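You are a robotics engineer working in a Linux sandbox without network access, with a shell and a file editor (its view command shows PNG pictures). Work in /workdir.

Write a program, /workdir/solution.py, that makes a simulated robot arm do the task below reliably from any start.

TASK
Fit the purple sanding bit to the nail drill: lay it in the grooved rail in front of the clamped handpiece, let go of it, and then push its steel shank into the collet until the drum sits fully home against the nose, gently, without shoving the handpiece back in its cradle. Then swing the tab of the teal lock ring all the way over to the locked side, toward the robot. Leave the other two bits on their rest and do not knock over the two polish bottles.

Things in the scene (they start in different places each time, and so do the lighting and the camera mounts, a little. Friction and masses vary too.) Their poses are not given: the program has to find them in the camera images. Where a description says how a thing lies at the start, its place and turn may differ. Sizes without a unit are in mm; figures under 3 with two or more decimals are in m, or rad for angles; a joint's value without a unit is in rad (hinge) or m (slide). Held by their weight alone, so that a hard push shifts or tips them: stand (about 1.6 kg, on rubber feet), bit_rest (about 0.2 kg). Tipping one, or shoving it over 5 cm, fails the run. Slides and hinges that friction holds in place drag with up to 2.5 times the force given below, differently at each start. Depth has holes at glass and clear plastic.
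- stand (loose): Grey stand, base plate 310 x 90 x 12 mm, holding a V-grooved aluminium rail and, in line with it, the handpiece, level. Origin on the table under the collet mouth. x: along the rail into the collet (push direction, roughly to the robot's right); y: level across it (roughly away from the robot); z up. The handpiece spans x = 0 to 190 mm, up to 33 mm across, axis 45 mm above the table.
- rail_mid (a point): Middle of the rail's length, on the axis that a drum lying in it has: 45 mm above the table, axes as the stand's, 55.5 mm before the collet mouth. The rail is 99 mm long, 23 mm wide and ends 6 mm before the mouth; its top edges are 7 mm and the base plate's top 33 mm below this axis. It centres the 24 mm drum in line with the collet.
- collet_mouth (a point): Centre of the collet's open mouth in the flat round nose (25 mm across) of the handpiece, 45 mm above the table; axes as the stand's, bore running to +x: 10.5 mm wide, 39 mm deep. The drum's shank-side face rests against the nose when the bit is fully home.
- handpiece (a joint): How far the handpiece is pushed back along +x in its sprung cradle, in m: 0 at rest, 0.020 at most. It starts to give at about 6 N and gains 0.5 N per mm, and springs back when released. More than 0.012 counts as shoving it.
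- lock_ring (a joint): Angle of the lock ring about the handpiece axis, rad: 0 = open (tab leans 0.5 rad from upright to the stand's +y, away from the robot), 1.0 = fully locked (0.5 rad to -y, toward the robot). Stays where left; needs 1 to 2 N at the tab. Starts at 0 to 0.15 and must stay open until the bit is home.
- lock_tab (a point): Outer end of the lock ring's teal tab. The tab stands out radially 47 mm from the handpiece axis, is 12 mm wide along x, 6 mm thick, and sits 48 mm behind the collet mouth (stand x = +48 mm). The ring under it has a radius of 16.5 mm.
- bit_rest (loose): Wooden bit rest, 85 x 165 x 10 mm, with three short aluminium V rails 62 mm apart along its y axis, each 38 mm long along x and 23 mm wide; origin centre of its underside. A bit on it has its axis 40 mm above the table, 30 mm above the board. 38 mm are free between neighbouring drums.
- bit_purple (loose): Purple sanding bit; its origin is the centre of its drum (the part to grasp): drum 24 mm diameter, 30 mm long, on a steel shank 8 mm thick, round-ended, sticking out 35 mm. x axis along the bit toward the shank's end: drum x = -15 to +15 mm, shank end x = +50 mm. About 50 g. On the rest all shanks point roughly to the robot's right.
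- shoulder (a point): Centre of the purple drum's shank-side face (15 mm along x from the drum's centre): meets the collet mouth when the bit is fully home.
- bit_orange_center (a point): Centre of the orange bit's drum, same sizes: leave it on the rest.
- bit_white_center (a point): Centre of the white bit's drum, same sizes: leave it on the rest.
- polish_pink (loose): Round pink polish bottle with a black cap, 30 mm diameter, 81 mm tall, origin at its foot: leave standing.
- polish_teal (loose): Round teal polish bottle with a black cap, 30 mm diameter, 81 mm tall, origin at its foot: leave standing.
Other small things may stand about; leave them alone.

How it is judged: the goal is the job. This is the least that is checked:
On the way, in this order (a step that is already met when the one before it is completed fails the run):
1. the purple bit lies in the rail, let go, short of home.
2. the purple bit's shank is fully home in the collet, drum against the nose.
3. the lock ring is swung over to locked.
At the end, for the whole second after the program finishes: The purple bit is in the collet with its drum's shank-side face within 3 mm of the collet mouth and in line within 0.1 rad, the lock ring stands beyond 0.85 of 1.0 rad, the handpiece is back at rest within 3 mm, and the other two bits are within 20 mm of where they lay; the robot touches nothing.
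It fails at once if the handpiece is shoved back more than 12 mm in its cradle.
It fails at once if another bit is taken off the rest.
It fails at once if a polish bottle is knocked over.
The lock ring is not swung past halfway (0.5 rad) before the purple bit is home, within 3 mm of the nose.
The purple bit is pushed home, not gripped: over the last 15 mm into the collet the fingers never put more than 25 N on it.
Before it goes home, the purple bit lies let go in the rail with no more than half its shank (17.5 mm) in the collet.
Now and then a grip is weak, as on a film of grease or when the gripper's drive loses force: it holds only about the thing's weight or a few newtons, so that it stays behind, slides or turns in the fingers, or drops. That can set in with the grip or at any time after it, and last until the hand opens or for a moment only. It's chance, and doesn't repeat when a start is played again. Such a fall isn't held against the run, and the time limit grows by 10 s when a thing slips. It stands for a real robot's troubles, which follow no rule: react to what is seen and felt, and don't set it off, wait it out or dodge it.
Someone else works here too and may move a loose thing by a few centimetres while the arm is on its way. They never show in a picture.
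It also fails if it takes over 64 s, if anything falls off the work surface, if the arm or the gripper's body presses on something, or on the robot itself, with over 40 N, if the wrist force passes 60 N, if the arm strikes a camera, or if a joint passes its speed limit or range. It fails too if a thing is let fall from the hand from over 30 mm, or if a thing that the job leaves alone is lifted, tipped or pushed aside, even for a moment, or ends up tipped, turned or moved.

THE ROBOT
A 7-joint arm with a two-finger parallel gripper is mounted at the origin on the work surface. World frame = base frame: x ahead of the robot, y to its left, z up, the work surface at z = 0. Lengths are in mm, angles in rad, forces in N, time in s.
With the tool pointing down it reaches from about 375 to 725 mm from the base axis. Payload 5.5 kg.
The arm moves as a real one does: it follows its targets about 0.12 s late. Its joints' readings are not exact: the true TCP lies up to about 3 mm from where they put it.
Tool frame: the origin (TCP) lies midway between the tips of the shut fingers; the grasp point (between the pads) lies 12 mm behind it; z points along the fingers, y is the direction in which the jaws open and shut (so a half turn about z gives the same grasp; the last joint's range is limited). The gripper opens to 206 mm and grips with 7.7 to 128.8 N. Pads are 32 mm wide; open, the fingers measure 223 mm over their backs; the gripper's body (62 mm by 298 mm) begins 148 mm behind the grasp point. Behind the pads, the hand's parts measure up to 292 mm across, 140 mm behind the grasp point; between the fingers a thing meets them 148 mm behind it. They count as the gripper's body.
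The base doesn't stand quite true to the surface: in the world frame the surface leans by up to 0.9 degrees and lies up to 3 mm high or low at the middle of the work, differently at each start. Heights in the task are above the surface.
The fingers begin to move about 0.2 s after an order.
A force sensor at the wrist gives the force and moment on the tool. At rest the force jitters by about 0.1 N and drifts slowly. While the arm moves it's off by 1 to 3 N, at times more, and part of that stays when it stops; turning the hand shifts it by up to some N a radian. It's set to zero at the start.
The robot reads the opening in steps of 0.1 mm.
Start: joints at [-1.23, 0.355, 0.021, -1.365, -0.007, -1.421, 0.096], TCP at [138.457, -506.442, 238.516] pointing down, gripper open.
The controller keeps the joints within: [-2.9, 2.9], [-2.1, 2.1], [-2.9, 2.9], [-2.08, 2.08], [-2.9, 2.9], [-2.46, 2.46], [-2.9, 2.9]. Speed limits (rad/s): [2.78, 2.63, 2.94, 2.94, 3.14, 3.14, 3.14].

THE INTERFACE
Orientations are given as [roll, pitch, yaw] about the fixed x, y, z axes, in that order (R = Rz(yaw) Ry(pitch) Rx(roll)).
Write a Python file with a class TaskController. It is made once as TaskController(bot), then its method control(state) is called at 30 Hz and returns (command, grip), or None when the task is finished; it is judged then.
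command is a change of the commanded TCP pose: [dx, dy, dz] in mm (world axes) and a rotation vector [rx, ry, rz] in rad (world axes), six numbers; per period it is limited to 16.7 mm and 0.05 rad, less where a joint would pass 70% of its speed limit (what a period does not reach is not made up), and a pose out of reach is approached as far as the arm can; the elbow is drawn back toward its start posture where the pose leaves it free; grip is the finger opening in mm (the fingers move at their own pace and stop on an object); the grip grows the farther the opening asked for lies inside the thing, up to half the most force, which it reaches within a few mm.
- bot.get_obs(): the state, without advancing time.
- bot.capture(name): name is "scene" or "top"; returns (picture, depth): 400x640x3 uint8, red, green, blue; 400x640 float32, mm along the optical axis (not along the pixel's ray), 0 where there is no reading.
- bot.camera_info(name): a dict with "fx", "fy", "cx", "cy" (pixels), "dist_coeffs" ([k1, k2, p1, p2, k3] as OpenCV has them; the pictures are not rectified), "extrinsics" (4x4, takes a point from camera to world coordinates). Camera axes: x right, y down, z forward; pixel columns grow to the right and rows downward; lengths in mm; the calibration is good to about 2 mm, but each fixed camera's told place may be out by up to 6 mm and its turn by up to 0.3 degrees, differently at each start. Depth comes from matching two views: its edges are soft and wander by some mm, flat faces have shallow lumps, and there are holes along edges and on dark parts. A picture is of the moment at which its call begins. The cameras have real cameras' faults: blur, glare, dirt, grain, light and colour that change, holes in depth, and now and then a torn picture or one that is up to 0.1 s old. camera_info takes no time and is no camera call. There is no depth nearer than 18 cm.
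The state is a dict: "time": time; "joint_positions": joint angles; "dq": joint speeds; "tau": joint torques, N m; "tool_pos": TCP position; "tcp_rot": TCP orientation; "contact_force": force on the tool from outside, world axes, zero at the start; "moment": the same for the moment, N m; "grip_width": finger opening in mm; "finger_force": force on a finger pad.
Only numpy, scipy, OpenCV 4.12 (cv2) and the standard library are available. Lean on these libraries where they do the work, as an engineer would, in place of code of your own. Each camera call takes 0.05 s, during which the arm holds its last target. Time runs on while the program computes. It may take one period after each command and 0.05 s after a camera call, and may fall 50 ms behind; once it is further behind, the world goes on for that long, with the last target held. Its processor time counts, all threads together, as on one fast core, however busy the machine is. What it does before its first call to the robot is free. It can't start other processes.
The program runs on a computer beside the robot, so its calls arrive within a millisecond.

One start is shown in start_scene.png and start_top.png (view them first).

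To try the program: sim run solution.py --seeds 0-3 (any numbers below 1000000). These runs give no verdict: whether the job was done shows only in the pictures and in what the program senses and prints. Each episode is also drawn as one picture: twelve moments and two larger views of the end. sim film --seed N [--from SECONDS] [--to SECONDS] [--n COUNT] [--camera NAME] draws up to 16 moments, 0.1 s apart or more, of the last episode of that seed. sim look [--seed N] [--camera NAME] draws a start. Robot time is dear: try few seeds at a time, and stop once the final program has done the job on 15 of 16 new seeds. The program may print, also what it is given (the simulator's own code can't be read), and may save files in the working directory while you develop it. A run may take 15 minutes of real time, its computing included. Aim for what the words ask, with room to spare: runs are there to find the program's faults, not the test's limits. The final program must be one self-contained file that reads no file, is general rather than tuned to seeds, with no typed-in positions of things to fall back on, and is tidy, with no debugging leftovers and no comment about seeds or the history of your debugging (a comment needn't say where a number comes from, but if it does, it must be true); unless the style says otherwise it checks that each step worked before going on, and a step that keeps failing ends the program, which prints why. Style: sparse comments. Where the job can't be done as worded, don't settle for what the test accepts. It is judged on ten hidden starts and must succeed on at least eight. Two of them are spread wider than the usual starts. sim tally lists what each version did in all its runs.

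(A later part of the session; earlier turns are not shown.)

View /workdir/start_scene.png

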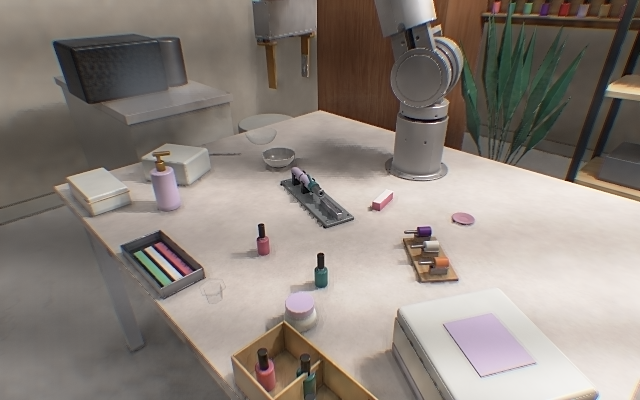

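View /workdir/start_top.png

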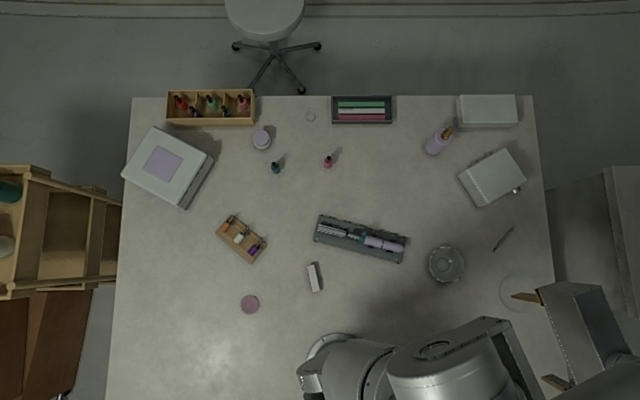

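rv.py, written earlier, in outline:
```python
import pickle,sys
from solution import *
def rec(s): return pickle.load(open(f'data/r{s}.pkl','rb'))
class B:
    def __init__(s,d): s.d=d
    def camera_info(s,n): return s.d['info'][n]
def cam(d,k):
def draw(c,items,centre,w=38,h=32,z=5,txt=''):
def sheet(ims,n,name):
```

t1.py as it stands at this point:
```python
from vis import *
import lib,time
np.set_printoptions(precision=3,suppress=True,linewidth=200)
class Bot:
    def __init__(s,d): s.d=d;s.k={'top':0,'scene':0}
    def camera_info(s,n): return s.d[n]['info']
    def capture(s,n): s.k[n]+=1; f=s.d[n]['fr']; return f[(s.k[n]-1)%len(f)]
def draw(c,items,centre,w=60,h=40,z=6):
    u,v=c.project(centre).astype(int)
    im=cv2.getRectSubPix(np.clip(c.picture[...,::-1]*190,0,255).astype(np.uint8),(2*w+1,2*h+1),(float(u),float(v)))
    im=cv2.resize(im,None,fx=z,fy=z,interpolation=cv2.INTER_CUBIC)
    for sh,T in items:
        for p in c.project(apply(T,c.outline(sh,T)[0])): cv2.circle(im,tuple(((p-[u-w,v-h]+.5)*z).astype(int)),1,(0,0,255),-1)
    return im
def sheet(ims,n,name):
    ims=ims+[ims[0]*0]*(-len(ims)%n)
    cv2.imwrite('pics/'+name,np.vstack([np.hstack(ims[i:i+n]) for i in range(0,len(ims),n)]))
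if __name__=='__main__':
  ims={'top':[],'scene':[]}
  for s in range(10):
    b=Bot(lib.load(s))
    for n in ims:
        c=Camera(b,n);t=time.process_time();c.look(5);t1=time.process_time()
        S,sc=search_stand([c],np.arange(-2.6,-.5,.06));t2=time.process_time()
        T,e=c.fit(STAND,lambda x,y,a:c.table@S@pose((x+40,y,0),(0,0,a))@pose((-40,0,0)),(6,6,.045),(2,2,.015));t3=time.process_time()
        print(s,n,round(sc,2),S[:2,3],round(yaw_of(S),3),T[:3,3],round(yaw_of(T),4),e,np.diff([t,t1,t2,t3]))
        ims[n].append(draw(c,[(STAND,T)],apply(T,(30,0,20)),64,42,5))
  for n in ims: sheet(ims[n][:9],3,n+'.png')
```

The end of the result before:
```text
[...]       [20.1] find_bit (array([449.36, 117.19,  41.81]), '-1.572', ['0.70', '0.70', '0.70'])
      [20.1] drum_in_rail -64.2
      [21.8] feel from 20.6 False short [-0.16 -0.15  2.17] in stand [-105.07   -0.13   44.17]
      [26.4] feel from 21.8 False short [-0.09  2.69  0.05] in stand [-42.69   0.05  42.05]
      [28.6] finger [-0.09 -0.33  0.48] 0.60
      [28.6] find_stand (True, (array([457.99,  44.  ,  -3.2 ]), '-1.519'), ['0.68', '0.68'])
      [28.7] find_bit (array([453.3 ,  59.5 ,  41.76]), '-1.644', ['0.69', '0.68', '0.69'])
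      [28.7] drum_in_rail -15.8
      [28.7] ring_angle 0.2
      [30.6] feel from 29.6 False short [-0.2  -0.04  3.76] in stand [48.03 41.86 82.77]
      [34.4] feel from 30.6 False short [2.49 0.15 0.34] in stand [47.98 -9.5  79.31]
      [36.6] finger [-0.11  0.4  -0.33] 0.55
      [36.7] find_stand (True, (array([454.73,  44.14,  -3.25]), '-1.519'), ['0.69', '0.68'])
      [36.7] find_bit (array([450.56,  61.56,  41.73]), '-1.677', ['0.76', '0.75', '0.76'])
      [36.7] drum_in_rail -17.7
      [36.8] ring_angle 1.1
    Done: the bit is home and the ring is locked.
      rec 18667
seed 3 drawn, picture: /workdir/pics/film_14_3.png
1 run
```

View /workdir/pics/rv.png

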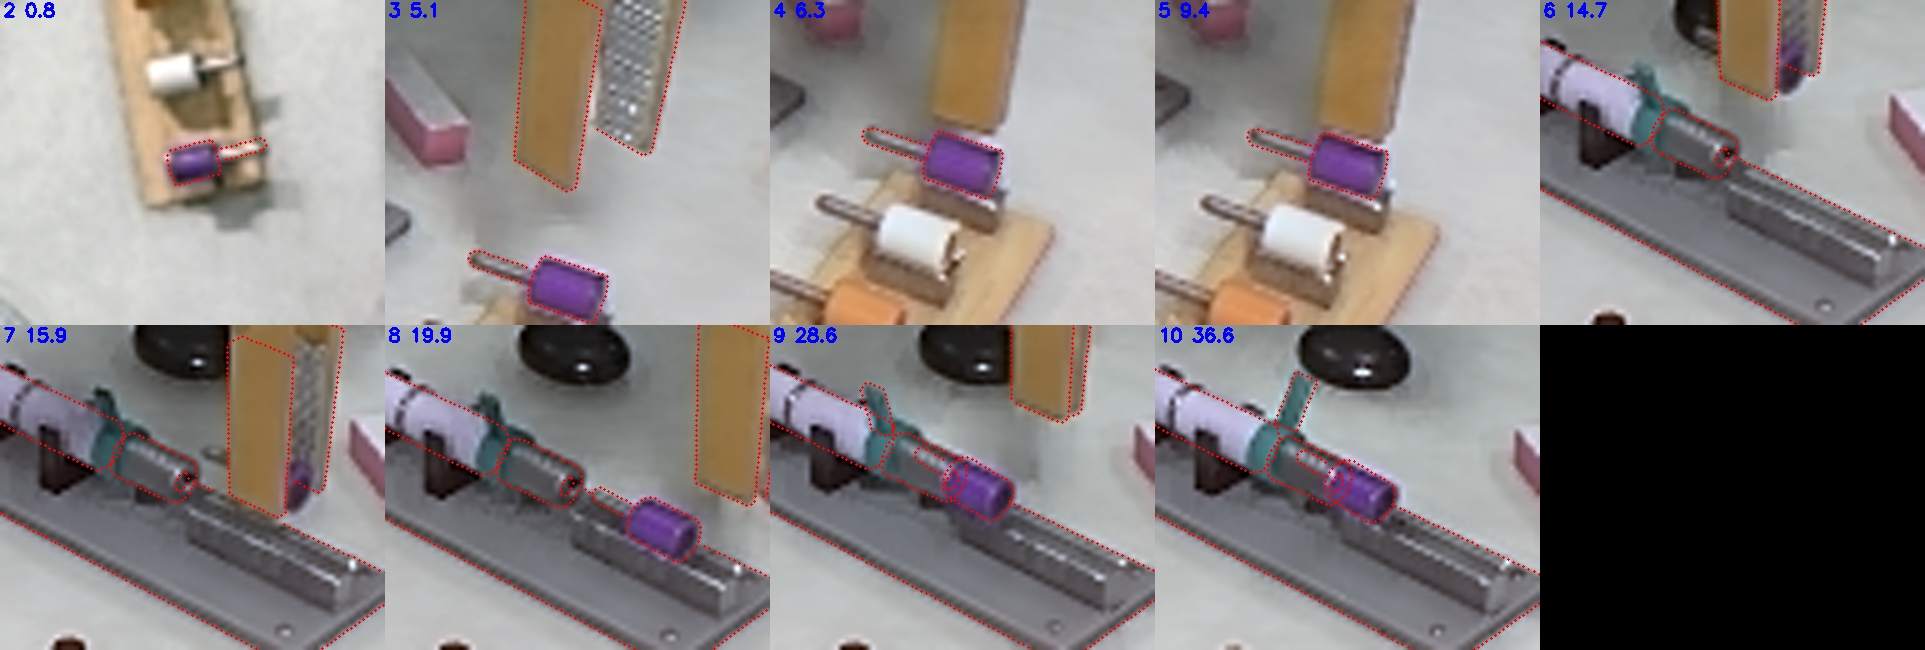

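```bash
cd /workdir; python3 rv.py 3 11.2 12.6 2; echo; python3 rv.py 3 17.3 18.5 2;echo; python3 rv.py 3 21.8 27.2 2; echo;python3 rv.py 3 30.6 34.9 2
```

```text
11.22 [-236.61   -4.61   34.5 ] [-236.23   -5.31   34.15] [ 0.17 -0.14 -0.43] 32.0 37.2 0.0
11.29 [-236.61   -4.61   34.5 ] [-236.16   -5.39   34.2 ] [ 0.11 -0.1  -0.42] 32.0 33.2 0.0
11.36 [-236.61   -4.61   34.5 ] [-236.1    -5.48   34.24] [ 0.19 -0.1  -0.55] 32.0 32.3 0.0
11.43 [-236.61   -4.61   34.5 ] [-236.04   -5.57   34.29] [ 0.19 -0.16 -0.59] 30.1 32.0 0.0
11.49 [-236.61   -4.61   34.5 ] [-235.98   -5.65   34.32] [ 0.32 -0.22 -0.32] 28.3 32.0 0.0
11.56 [-236.61   -4.61   34.5 ] [-235.87   -5.82   34.21] [ 0.17 -0.15 -0.66] 26.4 32.0 0.0
11.62 [-236.61   -4.61   34.5 ] [-235.74   -6.01   34.  ] [-0.23  0.28 -0.44] 24.6 30.9 0.2
11.69 [-236.61   -4.61   34.5 ] [-235.59   -6.17   33.82] [-0.19  0.42 -0.43] 22.7 29.1 0.4
11.76 [-236.61   -4.61   34.5 ] [-235.54   -6.2    33.76] [ 0.13  0.16 -0.65] 20.9 27.3 0.3
11.82 [-236.61   -4.61   34.5 ] [-235.77   -5.87   33.91] [ 0.29  0.21 -0.82] 19.0 25.4 0.3
11.89 [-236.61   -4.61   34.5 ] [-236.1    -5.4    34.14] [ 0.07 -0.05 -1.36] 19.0 23.7 14.1
11.96 [-236.61   -4.61   34.5 ] [-236.41   -5.08   34.3 ] [-0.27  0.16 -1.24] 19.0 23.2 64.4
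12.03 [-236.61   -4.61   34.5 ] [-236.57   -4.91   34.38] [ 0.09 -0.18 -1.26] 19.0 23.2 64.4
12.09 [-236.61   -4.61   34.5 ] [-236.63   -4.83   34.41] [ 0.05 -0.05 -1.12] 19.0 23.2 64.4
12.16 [-236.61   -4.61   34.5 ] [-236.65   -4.77   34.43] [ 0.12 -0.11 -1.39] 19.0 23.2 64.4
12.22 [-236.61   -4.58   36.13] [-236.69   -4.69   34.47] [ 0.06 -0.29 -1.24] 19.0 23.2 64.4
12.29 [-236.61   -4.51   40.89] [-236.92   -4.3    34.71] [ 0.25 -0.41 -1.28] 19.0 23.2 64.4
12.36 [-236.62   -4.41   48.39] [-236.68   -4.56   35.68] [-0.18  0.6  -2.73] 19.0 23.2 64.4
12.43 [-236.63   -4.27   58.03] [-235.44   -6.39   39.59] [ 0.75 -0.45 -3.64] 19.0 23.2 64.4
12.49 [-236.64   -4.11   69.02] [-235.19   -6.92   47.71] [ 0.35 -0.1  -2.7 ] 19.0 23.2 64.4
12.56 [-236.66   -3.95   80.47] [-236.03   -5.99   58.8 ] [ 0.23  0.82 -1.59] 19.0 23.2 64.4

17.30 [-75.55   5.52  41.93] [-75.91   6.06  43.97] [ 0.19  0.22 -0.8 ] 19.0 23.2 64.4
17.37 [-75.55   5.52  41.4 ] [-75.83   5.89  43.15] [ 0.2  -0.08 -0.84] 19.0 23.2 64.4
17.43 [-75.55   5.52  40.87] [-75.73   5.65  42.26] [ 0.08 -0.3  -0.9 ] 19.0 23.2 64.4
17.50 [-75.55   5.52  40.34] [-75.64   5.45  41.46] [ 0.19 -0.11 -1.17] 19.0 23.2 64.4
17.57 [-75.55   5.52  39.81] [-75.57   5.35  40.78] [-0.02 -0.25 -0.37] 19.0 23.2 64.4
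17.63 [-75.55   5.52  41.93] [-75.47   5.06  40.22] [ 0.05 -2.81  5.78] 19.0 23.2 64.4
17.70 [-75.55   5.52  41.93] [-75.42   4.82  40.05] [ 0.28 -3.75  4.81] 21.6 23.2 64.4
17.77 [-75.55   5.52  41.93] [-75.42   4.83  40.06] [ 0.24 -3.86  5.  ] 24.2 23.2 64.4
17.83 [-75.55   5.52  41.93] [-75.42   4.83  40.06] [ 0.42 -4.01  5.06] 26.8 23.2 64.4
17.90 [-75.55   5.52  41.93] [-75.43   4.83  40.06] [ 0.51 -3.98  5.02] 29.5 23.2 64.4
17.97 [-75.55   5.52  41.93] [-75.43   4.84  40.05] [-0.09 -2.67  1.96] 32.1 24.0 2.2
18.03 [-75.55   5.52  41.93] [-75.61   4.86  40.04] [ 0.64 -0.14 -0.21] 34.7 25.9 0.2
18.10 [-75.55   5.52  41.93] [-75.82   4.84  40.  ] [ 0.32 -0.47 -0.55] 36.0 28.2 0.2
18.17 [-75.55   5.52  41.93] [-75.82   4.87  39.98] [ 0.39  0.33 -0.29] 36.0 30.9 0.0
18.23 [-75.55   5.52  41.93] [-75.74   4.89  39.97] [ 0.49  0.26 -0.27] 36.0 33.4 0.0
18.30 [-75.55   5.52  41.93] [-75.55   4.49  39.97] [ 0.15  0.56 -0.33] 36.0 35.4 0.0
18.37 [-75.55   5.52  41.93] [-75.46   4.08  40.08] [ 0.49  0.28 -0.33] 36.0 35.9 0.0
18.43 [-75.55   5.52  42.31] [-75.53   4.07  40.41] [ 0.6   0.49 -0.23] 36.0 36.0 0.0
18.50 [-75.56   5.57  45.21] [-75.61   3.95  40.87] [ 0.56  0.99 -0.65] 36.0 36.0 0.0

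21.82 [-114.28    2.     42.  ] [-114.14    1.87   44.17] [0.16 0.23 0.21] 0.0 0.4 0.0
21.88 [-114.28    2.     42.  ] [-114.09    1.81   42.86] [ 0.01  0.56 -0.36] 0.0 0.4 0.0
21.95 [-114.28    2.     42.  ] [-113.97    1.51   41.96] [ 0.4  -0.09 -0.33] 0.0 0.4 0.0
22.02 [-114.28    2.     42.  ] [-113.93    1.39   41.72] [ 0.13  0.06 -0.65] 0.0 0.4 0.0
22.08 [-113.28    2.     42.  ] [-113.97    1.43   41.72] [ 0.36  0.08 -0.41] 0.0 0.4 0.0
22.15 [-112.29    2.     42.  ] [-113.86    1.55   41.71] [ 0.2   0.06 -0.42] 0.0 0.4 0.0
22.22 [-111.29    2.     42.  ] [-113.35    1.76   41.67] [ 0.19 -0.06 -0.34] 0.0 0.4 0.0
22.28 [-110.29    2.     42.  ] [-112.45    1.68   41.48] [-0.22  0.16 -0.01] 0.0 0.4 0.0
22.35 [-109.3    2.    42. ] [-111.41    1.37   41.2 ] [-0.09 -0.2   0.1 ] 0.0 0.4 0.0
22.42 [-108.3    2.    42. ] [-110.42    1.06   40.92] [ 0.18 -0.23 -0.03] 0.0 0.4 0.0
22.48 [-107.31    2.     42.  ] [-109.51    0.87   40.69] [ 0.24 -0.45  0.02] 0.0 0.4 0.0
22.55 [-106.31    2.     42.  ] [-108.7     0.77   40.51] [ 0.47  0.15 -0.25] 0.0 0.4 0.0
22.62 [-105.32    2.     42.  ] [-107.86    0.7    40.34] [ 0.15  0.09 -0.23] 0.0 0.4 0.0
22.68 [-104.32    2.     42.  ] [-106.65    0.73   40.34] [ 0.26 -0.3  -0.14] 0.0 0.4 0.0
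22.75 [-103.32    2.     42.  ] [-105.29    0.93   40.65] [ 0.04  0.5  -0.31] 0.0 0.4 0.1
22.82 [-102.33    2.     42.  ] [-104.03    1.21   41.1 ] [ 0.12 -0.   -0.42] 0.0 0.4 0.1
22.88 [-101.33    2.     42.  ] [-102.96    1.46   41.5 ] [ 0.05 -0.04 -0.43] 0.0 0.4 0.1
22.95 [-100.34    2.     42.  ] [-101.98    1.64   41.78] [0.14 0.41 0.1 ] 0.0 0.4 0.1
23.02 [-99.34   2.    42.  ] [-101.02    1.74   41.93] [ 0.26  0.69 -0.67] 0.0 0.4 0.1
23.08 [-98.35   2.    42.  ] [-100.02    1.78   41.99] [-0.03  0.36 -0.47] 0.0 0.4 0.1
23.15 [-97.35   2.    42.  ] [-98.99   1.77  42.  ] [ 0.    0.37 -0.6 ] 0.0 0.4 0.1
23.22 [-96.36   2.    42.  ] [-97.96   1.77  42.01] [-0.07  0.5  -0.48] 0.0 0.4 0.1
23.28 [-95.36   2.    42.  ] [-96.94   1.77  42.01] [-0.03  0.55 -0.59] 0.0 0.4 0.1
23.35 [-94.36   2.    42.  ] [-95.93   1.79  42.02] [ 0.36  0.45 -0.43] 0.0 0.4 0.1
23.42 [-93.37   2.    42.  ] [-94.93   1.79  42.03] [ 0.31  0.29 -0.71] 0.0 0.4 0.1
23.48 [-92.37   2.    42.  ] [-93.93   1.8   42.04] [-0.2   0.28 -0.73] 0.0 0.4 0.1
23.55 [-91.38   2.    42.  ] [-92.93   1.8   42.05] [-0.02  0.38 -0.48] 0.0 0.4 0.1
23.62 [-90.38   2.    42.  ] [-91.94   1.8   42.05] [ 0.01  0.34 -0.58] 0.0 0.4 0.1
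23.68 [-89.39   2.    42.  ] [-90.94   1.8   42.06] [ 0.02  0.17 -0.58] 0.0 0.4 0.1
23.75 [-88.39   2.    42.  ] [-89.93   1.8   42.06] [-0.13  0.06 -0.51] 0.0 0.4 0.1
23.82 [-87.39   2.    42.  ] [-88.95   1.81  42.06] [-0.32 -0.06 -0.32] 0.0 0.4 0.1
23.88 [-86.4   2.   42. ] [-87.94   1.8   42.05] [-0.24 -0.09 -0.18] 0.0 0.4 0.1
23.95 [-85.4   2.   42. ] [-86.95   1.8   42.05] [-0.29 -0.15 -0.02] 0.0 0.4 0.1
24.02 [-84.41   2.    42.  ] [-85.95   1.81  42.06] [-0.14  0.24 -0.19] 0.0 0.4 0.1
24.08 [-83.41   2.    42.  ] [-84.95   1.8   42.06] [-0.21  0.39 -0.4 ] 0.0 0.4 0.1
24.15 [-82.42   2.    42.  ] [-83.96   1.81  42.06] [ 0.02 -0.17 -0.67] 0.0 0.4 0.1
24.22 [-81.42   2.    42.  ] [-82.97   1.8   42.06] [-0.02 -0.23 -0.55] 0.0 0.4 0.1
24.28 [-80.42   2.    42.  ] [-81.98   1.8   42.06] [-0.14  0.05 -0.42] 0.0 0.4 0.1
24.35 [-79.43   2.    42.  ] [-80.98   1.8   42.05] [-0.36  0.06 -0.45] 0.0 0.4 0.1
24.42 [-78.43   2.    42.  ] [-79.98   1.8   42.06] [-0.16 -0.18 -0.5 ] 0.0 0.4 0.1
24.48 [-77.44   2.    42.  ] [-78.98   1.8   42.05] [ 0.19 -0.05 -0.37] 0.0 0.4 0.1
24.55 [-76.44   2.    42.  ] [-77.99   1.8   42.06] [ 0.03  0.02 -0.43] 0.0 0.4 0.1
24.62 [-75.45   2.    42.  ] [-76.99   1.8   42.06] [ 0.01  0.21 -0.19] 0.0 0.4 0.1
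24.68 [-74.45   2.    42.  ] [-75.99   1.8   42.06] [ 0.23  0.13 -0.27] 0.0 0.4 0.1
24.75 [-73.46   2.    42.  ] [-75.     1.81  42.06] [ 0.16 -0.03 -0.33] 0.0 0.4 0.1
24.82 [-72.46   2.    42.  ] [-74.     1.8   42.06] [-0.07 -0.03 -0.53] 0.0 0.4 0.1
24.88 [-71.46   2.    42.  ] [-73.01   1.8   42.06] [ 0.01 -0.22 -0.56] 0.0 0.4 0.1
24.95 [-70.47   2.    42.  ] [-72.01   1.8   42.05] [-0.06 -0.   -0.26] 0.0 0.4 0.1
25.02 [-69.47   2.    42.  ] [-71.02   1.8   42.05] [-0.53 -0.11 -0.28] 0.0 0.4 0.1
25.08 [-68.48   2.    42.  ] [-70.02   1.8   42.06] [-0.35 -0.07 -0.48] 0.0 0.4 0.1
25.15 [-67.48   2.    42.  ] [-69.03   1.8   42.06] [-0.29  0.15 -0.24] 0.0 0.4 0.1
25.22 [-66.49   2.    42.  ] [-68.03   1.8   42.06] [-0.26  0.35 -0.58] 0.0 0.4 0.1
25.28 [-65.49   2.    42.  ] [-67.03   1.8   42.05] [-0.27  0.19 -0.58] 0.0 0.4 0.1
25.35 [-64.49   2.    42.  ] [-66.03   1.8   42.06] [ 0.17  0.03 -0.47] 0.0 0.4 0.1
25.42 [-63.5   2.   42. ] [-65.05   1.8   42.06] [-0.16 -0.02 -0.42] 0.0 0.4 0.1
25.48 [-62.5   2.   42. ] [-64.05   1.81  42.06] [ 0.39  0.11 -0.29] 0.0 0.4 0.1
25.55 [-61.51   2.    42.  ] [-63.06   1.8   42.06] [-0.15  0.03 -0.38] 0.0 0.4 0.1
25.62 [-60.51   2.    42.  ] [-62.05   1.8   42.06] [ 0.25  0.13 -0.61] 0.0 0.4 0.1
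25.68 [-59.52   2.    42.  ] [-61.06   1.8   42.06] [ 0.45 -0.16 -0.17] 0.0 0.4 0.1
25.75 [-58.52   2.    42.  ] [-60.07   1.8   42.06] [-0.17 -0.09 -0.27] 0.0 0.4 0.1
25.82 [-57.53   2.    42.  ] [-59.25   1.8   42.05] [-6.22 -0.32 -0.66] 0.0 0.4 3.0
25.88 [-56.53   2.    42.  ] [-58.86   1.85  42.02] [-5.98 -0.63  0.84] 0.0 0.4 3.1
25.95 [-55.53   2.    42.  ] [-58.1    1.93  42.06] [-5.38 -0.12 -0.81] 0.0 0.4 2.7
26.02 [-54.54   2.    42.  ] [-57.23   1.98  42.06] [-5.67 -0.22 -0.95] 0.0 0.4 2.8
26.08 [-53.54   2.    42.  ] [-56.32   2.01  42.04] [-5.96 -0.52 -0.79] 0.0 0.4 2.9
26.15 [-52.55   2.    42.  ] [-55.4    2.04  42.04] [-6.22  0.26 -0.29] 0.0 0.4 2.9
26.22 [-51.55   2.    42.  ] [-54.34   2.07  42.05] [-5.89  0.04 -0.98] 0.0 0.4 2.9
26.28 [-50.56   2.    42.  ] [-53.27   2.06  42.05] [-5.75  0.14 -0.85] 0.0 0.4 2.9
26.35 [-49.56   2.    42.  ] [-52.27   2.05  42.05] [-5.71 -0.01 -0.85] 0.0 0.4 2.8
26.42 [-49.06   2.    42.  ] [-51.25   2.04  42.05] [-5.44  0.41 -1.04] 0.0 0.4 2.8
26.48 [-49.06   2.    42.  ] [-50.36   2.03  42.05] [-5.15  0.37 -0.9 ] 0.0 0.4 2.7
26.55 [-49.06   2.    42.  ] [-49.89   2.03  42.05] [-5.13  0.24 -0.97] 0.0 0.4 2.7
26.62 [-49.06   2.    42.  ] [-49.82   2.03  42.05] [-5.55  0.18 -0.74] 0.0 0.4 2.7
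26.68 [-49.06   2.    42.  ] [-49.83   2.03  42.05] [-5.42  0.23 -0.82] 0.0 0.4 2.8
26.75 [-49.36   2.01  42.  ] [-49.82   2.02  42.05] [-5.55  0.31 -0.77] 0.0 0.4 2.8
26.82 [-50.21   2.01  42.  ] [-49.82   2.03  42.05] [-5.59  0.29 -0.94] 0.0 0.4 2.8
26.88 [-51.53   2.03  42.  ] [-49.82   2.03  42.05] [-5.52  0.29 -0.91] 0.0 0.4 2.8
26.95 [-53.2    2.04  42.  ] [-49.83   2.04  42.05] [-5.42  0.78 -1.03] 0.0 0.4 2.7
27.02 [-55.06   2.04  42.  ] [-49.94   2.01  42.05] [-0.75  0.91 -0.41] 0.0 0.4 0.6
27.08 [-56.91   2.04  42.  ] [-50.87   1.83  42.05] [ 0.99 -0.03 -0.68] 0.0 0.4 0.0
27.15 [-58.59   2.03  42.  ] [-52.72   1.55  42.05] [ 0.77  0.28 -0.56] 0.0 0.4 0.0

30.60 [48.31 45.25 79.  ] [48.34 45.11 82.77] [ 0.62 -0.06 -0.1 ] 0.0 0.4 0.0
30.67 [48.31 45.25 79.  ] [48.23 44.98 80.48] [ 0.39  0.38 -0.49] 0.0 0.4 0.0
30.73 [48.31 45.25 79.  ] [48.22 44.39 78.87] [ 0.4   0.25 -0.49] 0.0 0.4 0.0
30.80 [48.31 45.25 79.  ] [48.11 44.11 78.41] [ 0.   -0.24 -0.3 ] 0.0 0.4 0.0
30.87 [48.31 44.26 79.  ] [47.98 44.33 78.36] [ 0.07  0.04 -0.17] 0.0 0.4 0.0
30.93 [48.31 43.27 79.  ] [47.88 44.46 78.2 ] [0.12 0.46 0.29] 0.0 0.4 0.0
31.00 [48.31 42.28 79.  ] [47.91 43.59 77.58] [0.06 0.68 0.01] 0.0 0.4 0.0
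31.07 [48.31 41.29 79.  ] [47.99 41.82 76.71] [ 0.37  0.47 -0.76] 0.0 0.4 0.0
31.13 [48.31 40.3  79.  ] [48.05 40.16 76.43] [ 0.42  0.24 -0.33] 0.0 0.4 0.0
31.20 [48.31 39.3  79.  ] [48.08 39.13 76.82] [ 0.09  0.09 -0.19] 0.0 0.4 0.0
31.27 [48.31 38.31 79.  ] [48.07 38.61 77.55] [ 0.3   0.11 -0.56] 0.0 0.4 0.0
31.33 [48.31 37.32 79.  ] [48.06 38.22 78.24] [ 0.4   0.47 -0.47] 0.0 0.4 0.0
31.40 [48.31 36.33 79.  ] [48.06 37.63 78.68] [ 0.03  0.14 -0.29] 0.0 0.4 0.0
31.47 [48.31 35.34 79.  ] [48.08 36.77 78.84] [ 0.14  0.24 -0.52] 0.0 0.4 0.0
31.53 [48.31 34.35 79.  ] [48.12 35.75 78.84] [-0.16  0.18 -0.42] 0.0 0.4 0.0
31.60 [48.31 33.36 79.  ] [48.15 34.69 78.78] [ 0.34  0.   -0.2 ] 0.0 0.4 0.0
31.67 [48.31 32.37 79.  ] [48.38 33.69 78.76] [ 0.57  0.13 -0.36] 0.0 0.4 0.0
31.73 [48.31 31.38 79.  ] [48.36 32.76 78.77] [ 0.78  0.09 -0.33] 0.0 0.4 0.0
31.80 [48.31 30.39 79.  ] [47.95 31.86 78.79] [ 0.52  0.06 -0.44] 0.0 0.4 0.0
31.87 [48.31 29.4  79.  ] [47.45 30.96 78.8 ] [ 0.46  0.09 -0.52] 0.0 0.4 0.0
31.93 [48.31 28.41 79.  ] [47.06 30.04 78.81] [ 0.47  0.61 -1.  ] 0.0 0.4 0.3
32.00 [48.31 27.42 79.  ] [47.19 29.37 78.93] [-0.37  2.37  0.62] 0.0 0.4 0.9
32.07 [48.31 26.42 79.  ] [47.46 28.59 79.11] [-1.29  2.53  1.25] 0.0 0.4 1.1
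32.13 [48.31 25.43 79.  ] [47.7  27.57 79.23] [-0.29  2.28  1.75] 0.0 0.4 1.1
32.20 [48.31 24.44 79.  ] [47.91 26.43 79.24] [-0.48  2.08  1.3 ] 0.0 0.4 1.1
32.27 [48.31 23.45 79.  ] [48.08 25.2  79.18] [-0.06  2.17  1.44] 0.0 0.4 1.0
32.33 [48.31 22.46 79.  ] [48.2  23.98 79.11] [0.34 1.66 1.08] 0.0 0.4 1.0
32.40 [48.31 21.47 79.  ] [48.28 22.86 79.06] [0.38 1.45 1.3 ] 0.0 0.4 0.9
32.47 [48.31 20.48 79.  ] [48.33 21.81 79.03] [0.17 1.48 1.47] 0.0 0.4 0.9
32.53 [48.31 19.49 79.  ] [48.38 20.81 79.03] [0.49 1.23 1.29] 0.0 0.4 0.9
32.60 [48.31 18.5  79.  ] [48.42 19.83 79.04] [0.67 1.66 1.18] 0.0 0.4 0.8
32.67 [48.31 17.51 79.  ] [48.45 18.84 79.05] [0.37 1.62 1.37] 0.0 0.4 0.8
32.73 [48.31 16.52 79.  ] [48.49 17.84 79.06] [0.04 1.62 1.36] 0.0 0.4 0.8
32.80 [48.31 15.53 79.  ] [48.52 16.85 79.06] [0.25 1.36 1.46] 0.0 0.4 0.8
32.87 [48.31 14.53 79.  ] [48.55 15.86 79.07] [0.35 1.44 0.96] 0.0 0.4 0.7
32.93 [48.31 13.54 79.  ] [48.59 14.87 79.07] [0.1  1.85 1.17] 0.0 0.4 0.7
33.00 [48.31 12.55 79.  ] [48.62 13.89 79.08] [-0.05  1.5   1.14] 0.0 0.4 0.7
33.07 [48.31 11.56 79.  ] [48.65 12.91 79.08] [-0.53  1.7   1.11] 0.0 0.4 0.7
33.13 [48.31 10.57 79.  ] [48.68 11.94 79.09] [-0.79  1.87  1.32] 0.0 0.4 0.9
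33.20 [48.31  9.58 79.  ] [48.7  11.07 79.11] [-0.78  1.76  0.47] 0.0 0.4 0.9
33.27 [48.31  8.59 79.  ] [48.73 10.09 79.13] [-1.    2.09  0.13] 0.0 0.4 0.9
33.33 [48.31  7.6  79.  ] [48.75  9.07 79.12] [-0.73  2.06 -0.02] 0.0 0.4 0.9
33.40 [48.31  6.61 79.  ] [48.78  8.04 79.1 ] [-0.98  1.95 -0.84] 0.0 0.4 0.9
33.47 [48.31  5.62 79.  ] [48.84  7.01 79.08] [-0.51  1.87 -1.11] 0.0 0.4 0.8
33.53 [48.31  4.63 79.  ] [48.92  6.   79.07] [-0.27  2.05 -1.31] 0.0 0.4 0.8
33.60 [48.31  3.64 79.  ] [49.03  5.02 79.09] [-0.19  1.95 -1.57] 0.0 0.4 0.8
33.67 [48.31  2.64 79.  ] [49.13  4.04 79.12] [-0.29  2.16 -1.83] 0.0 0.4 0.8
33.73 [48.31  1.65 79.  ] [49.19  3.08 79.15] [-0.27  2.12 -1.43] 0.0 0.4 0.8
33.80 [48.31  0.66 79.  ] [49.02  2.08 79.14] [ 0.83  2.21 -1.3 ] 0.0 0.4 0.8
33.87 [48.31 -0.33 79.  ] [48.87  1.07 79.13] [ 0.44  2.02 -1.33] 0.0 0.4 0.8
33.93 [48.31 -1.32 79.  ] [48.75  0.07 79.11] [ 0.52  2.01 -1.24] 0.0 0.4 0.8
34.00 [48.31 -2.31 79.  ] [48.62 -0.92 79.1 ] [ 0.66  2.19 -0.97] 0.0 0.4 0.8
34.07 [48.31 -3.3  79.  ] [48.52 -1.9  79.09] [ 0.62  2.33 -1.09] 0.0 0.4 0.8
34.13 [48.31 -4.29 79.  ] [48.44 -2.89 79.08] [ 0.51  2.2  -1.11] 0.0 0.4 0.8
34.20 [48.31 -5.28 79.  ] [48.38 -3.89 79.07] [ 0.47  2.44 -0.87] 0.0 0.4 0.7
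34.27 [48.31 -6.27 79.  ] [48.36 -4.83 79.08] [ 0.45  4.28 -1.55] 0.0 0.4 1.5
34.33 [48.31 -7.26 79.  ] [48.34 -5.08 79.17] [ 0.24  6.51 -1.98] 0.0 0.4 2.1
34.40 [48.31 -8.25 79.  ] [48.3  -5.78 79.28] [ 0.29  5.26 -1.75] 0.0 0.4 2.0
34.47 [48.31 -8.45 79.  ] [48.29 -6.77 79.31] [ 0.07  5.44 -2.09] 0.0 0.4 1.9
34.53 [48.31 -6.28 79.  ] [48.29 -7.76 79.28] [-0.11  4.99 -1.81] 0.0 0.4 1.9
34.60 [48.31 -3.22 79.  ] [48.29 -7.86 79.27] [ 0.21  4.24 -1.83] 0.0 0.4 1.6
34.67 [48.31 -1.05 79.  ] [48.25 -6.58 79.66] [ 0.2  -0.65 -0.41] 0.0 0.4 0.0
34.73 [48.31 -0.74 79.39] [48.16 -3.52 80.28] [ 0.56  0.1  -0.49] 0.0 0.4 0.0
34.80 [48.31 -0.7  82.44] [48.14 -0.77 80.81] [-0.11  0.86 -0.6 ] 0.0 0.4 0.0
34.87 [48.3  -0.62 88.  ] [48.06 -0.14 81.74] [ 0.54  0.65 -0.21] 0.0 0.4 0.0
```

```bash
cd /workdir; cat > t4.py <<'E'
from rv import *
import t1
from scipy.optimize import minimize
C=[]
for k in range(5):
    d=pickle.load(open(f'data/ex1_{k}.pkl','rb'));c=Camera(t1.Bot(d),'scene');c.look(count=5);c.st=st=d['st']
    c.hand=pose(st['tool_pos'],Rotation.from_euler('xyz',st['tcp_rot']).as_rotvec());C.append(c)
d=rec(3)
for k in range(3,11):
    c=cam(d,k);c.T=C[0].T.copy();C.append(c)
def mk(p,o):
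    y=o/2;f=np.vstack([box((-p[0],p[0]),(y+p[2],y+p[3]),(0,)),box((-p[1],p[1]),(y+p[4],y+p[5]),(-90,))]);return [(f,ORANGE),(f*(1,-1,1),ORANGE)]
p=np.array([16,16,2,8.5,2.5,14.])
for it in range(3):
    Ts=[]
    for c in C:
        H=c.hand;r=c.sight(H[:3,3]);a=unit(np.cross(r,Z));b=np.cross(a,r)
        T,e=c.fit(mk(p,c.st['grip_width']),lambda u,v:pose(u*a+v*b)@H,(18,18),(1.5,1.5));o=T[:3,3]-H[:3,3];Ts.append(T)
        if it!=1: print(H[:3,3],round(c.st['grip_width']),np.array([o@a,o@b,e]))
    def cost(p): return -np.mean([c.contrast(c.project(apply(T,o[0])),o[1],o[2]) for c,T in zip(C,Ts) for o in [c.outline(mk(p,c.st['grip_width']),T)]])
    for i in range(6):
        ds=np.arange(-2,2.1,.25);p[i]+=ds[np.argmin([cost(p+np.eye(6)[i]*x) for x in ds])]
    print(p)
sheet([draw(c,[(mk(p,c.st['grip_width']),T)],apply(T,(0,0,-20)),19,24,10) for c,T in zip(C,Ts)],5,'f.png')
E
python3 t4.py
```

View /workdir/pics/f.png

```text
[599.769 328.141 230.984] 0 [ 3.75 12.    0.61]
[599.324 328.856 230.408] 50 [2.813 2.438 0.639]
[599.572 329.023 231.391] 0 [ 3.    -3.     0.898]
[549.692 249.118 101.328] 0 [ 1.5   -2.25   0.601]
[518.881 218.766  80.525] 54 [ 1.313 -2.812  0.561]
[438.392 278.215 114.105] 40 [ 1.125 -2.25   0.62 ]
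[438.54  278.48   64.842] 0 [ 1.125 -2.813  0.676]
[438.526 280.761  61.199] 0 [ 0.937 -4.313  0.705]
[466.78   96.242 113.789] 23 [ 0.375 -2.625  0.618]
[452.598 117.672  61.147] 23 [ 0.75  -0.938  0.62 ]
[453.58  162.102  89.728] 0 [ 1.125 -2.625  0.579]
[453.859 106.304 112.568] 0 [ 0.188 -2.437  0.601]
[422.666 102.229 172.151] 0 [ 1.125 -3.187  0.553]
[15.5  15.5   2.25  8.75  2.25 13.  ]
[15.5  15.5   2.25  8.75  2.25 13.  ]
[599.769 328.141 230.984] 0 [ 3.563 17.625  0.616]
[599.324 328.856 230.408] 50 [2.813 1.688 0.646]
[599.572 329.023 231.391] 0 [ 2.813 -3.     0.915]
[549.692 249.118 101.328] 0 [ 1.688 -2.062  0.611]
[518.881 218.766  80.525] 54 [ 1.5   -3.     0.573]
[438.392 278.215 114.105] 40 [ 1.5   -2.438  0.625]
[438.54  278.48   64.842] 0 [ 1.688 -2.625  0.675]
[438.526 280.761  61.199] 0 [ 1.312 -4.687  0.706]
[466.78   96.242 113.789] 23 [ 0.375 -2.625  0.637]
[452.598 117.672  61.147] 23 [ 0.75  -2.063  0.639]
[453.58  162.102  89.728] 0 [ 1.687 -3.     0.594]
[453.859 106.304 112.568] 0 [ 0.188 -2.625  0.61 ]
[422.666 102.229 172.151] 0 [ 1.5   -3.     0.564]
[15.5  15.5   2.25  8.75  2.25 13.  ]
```

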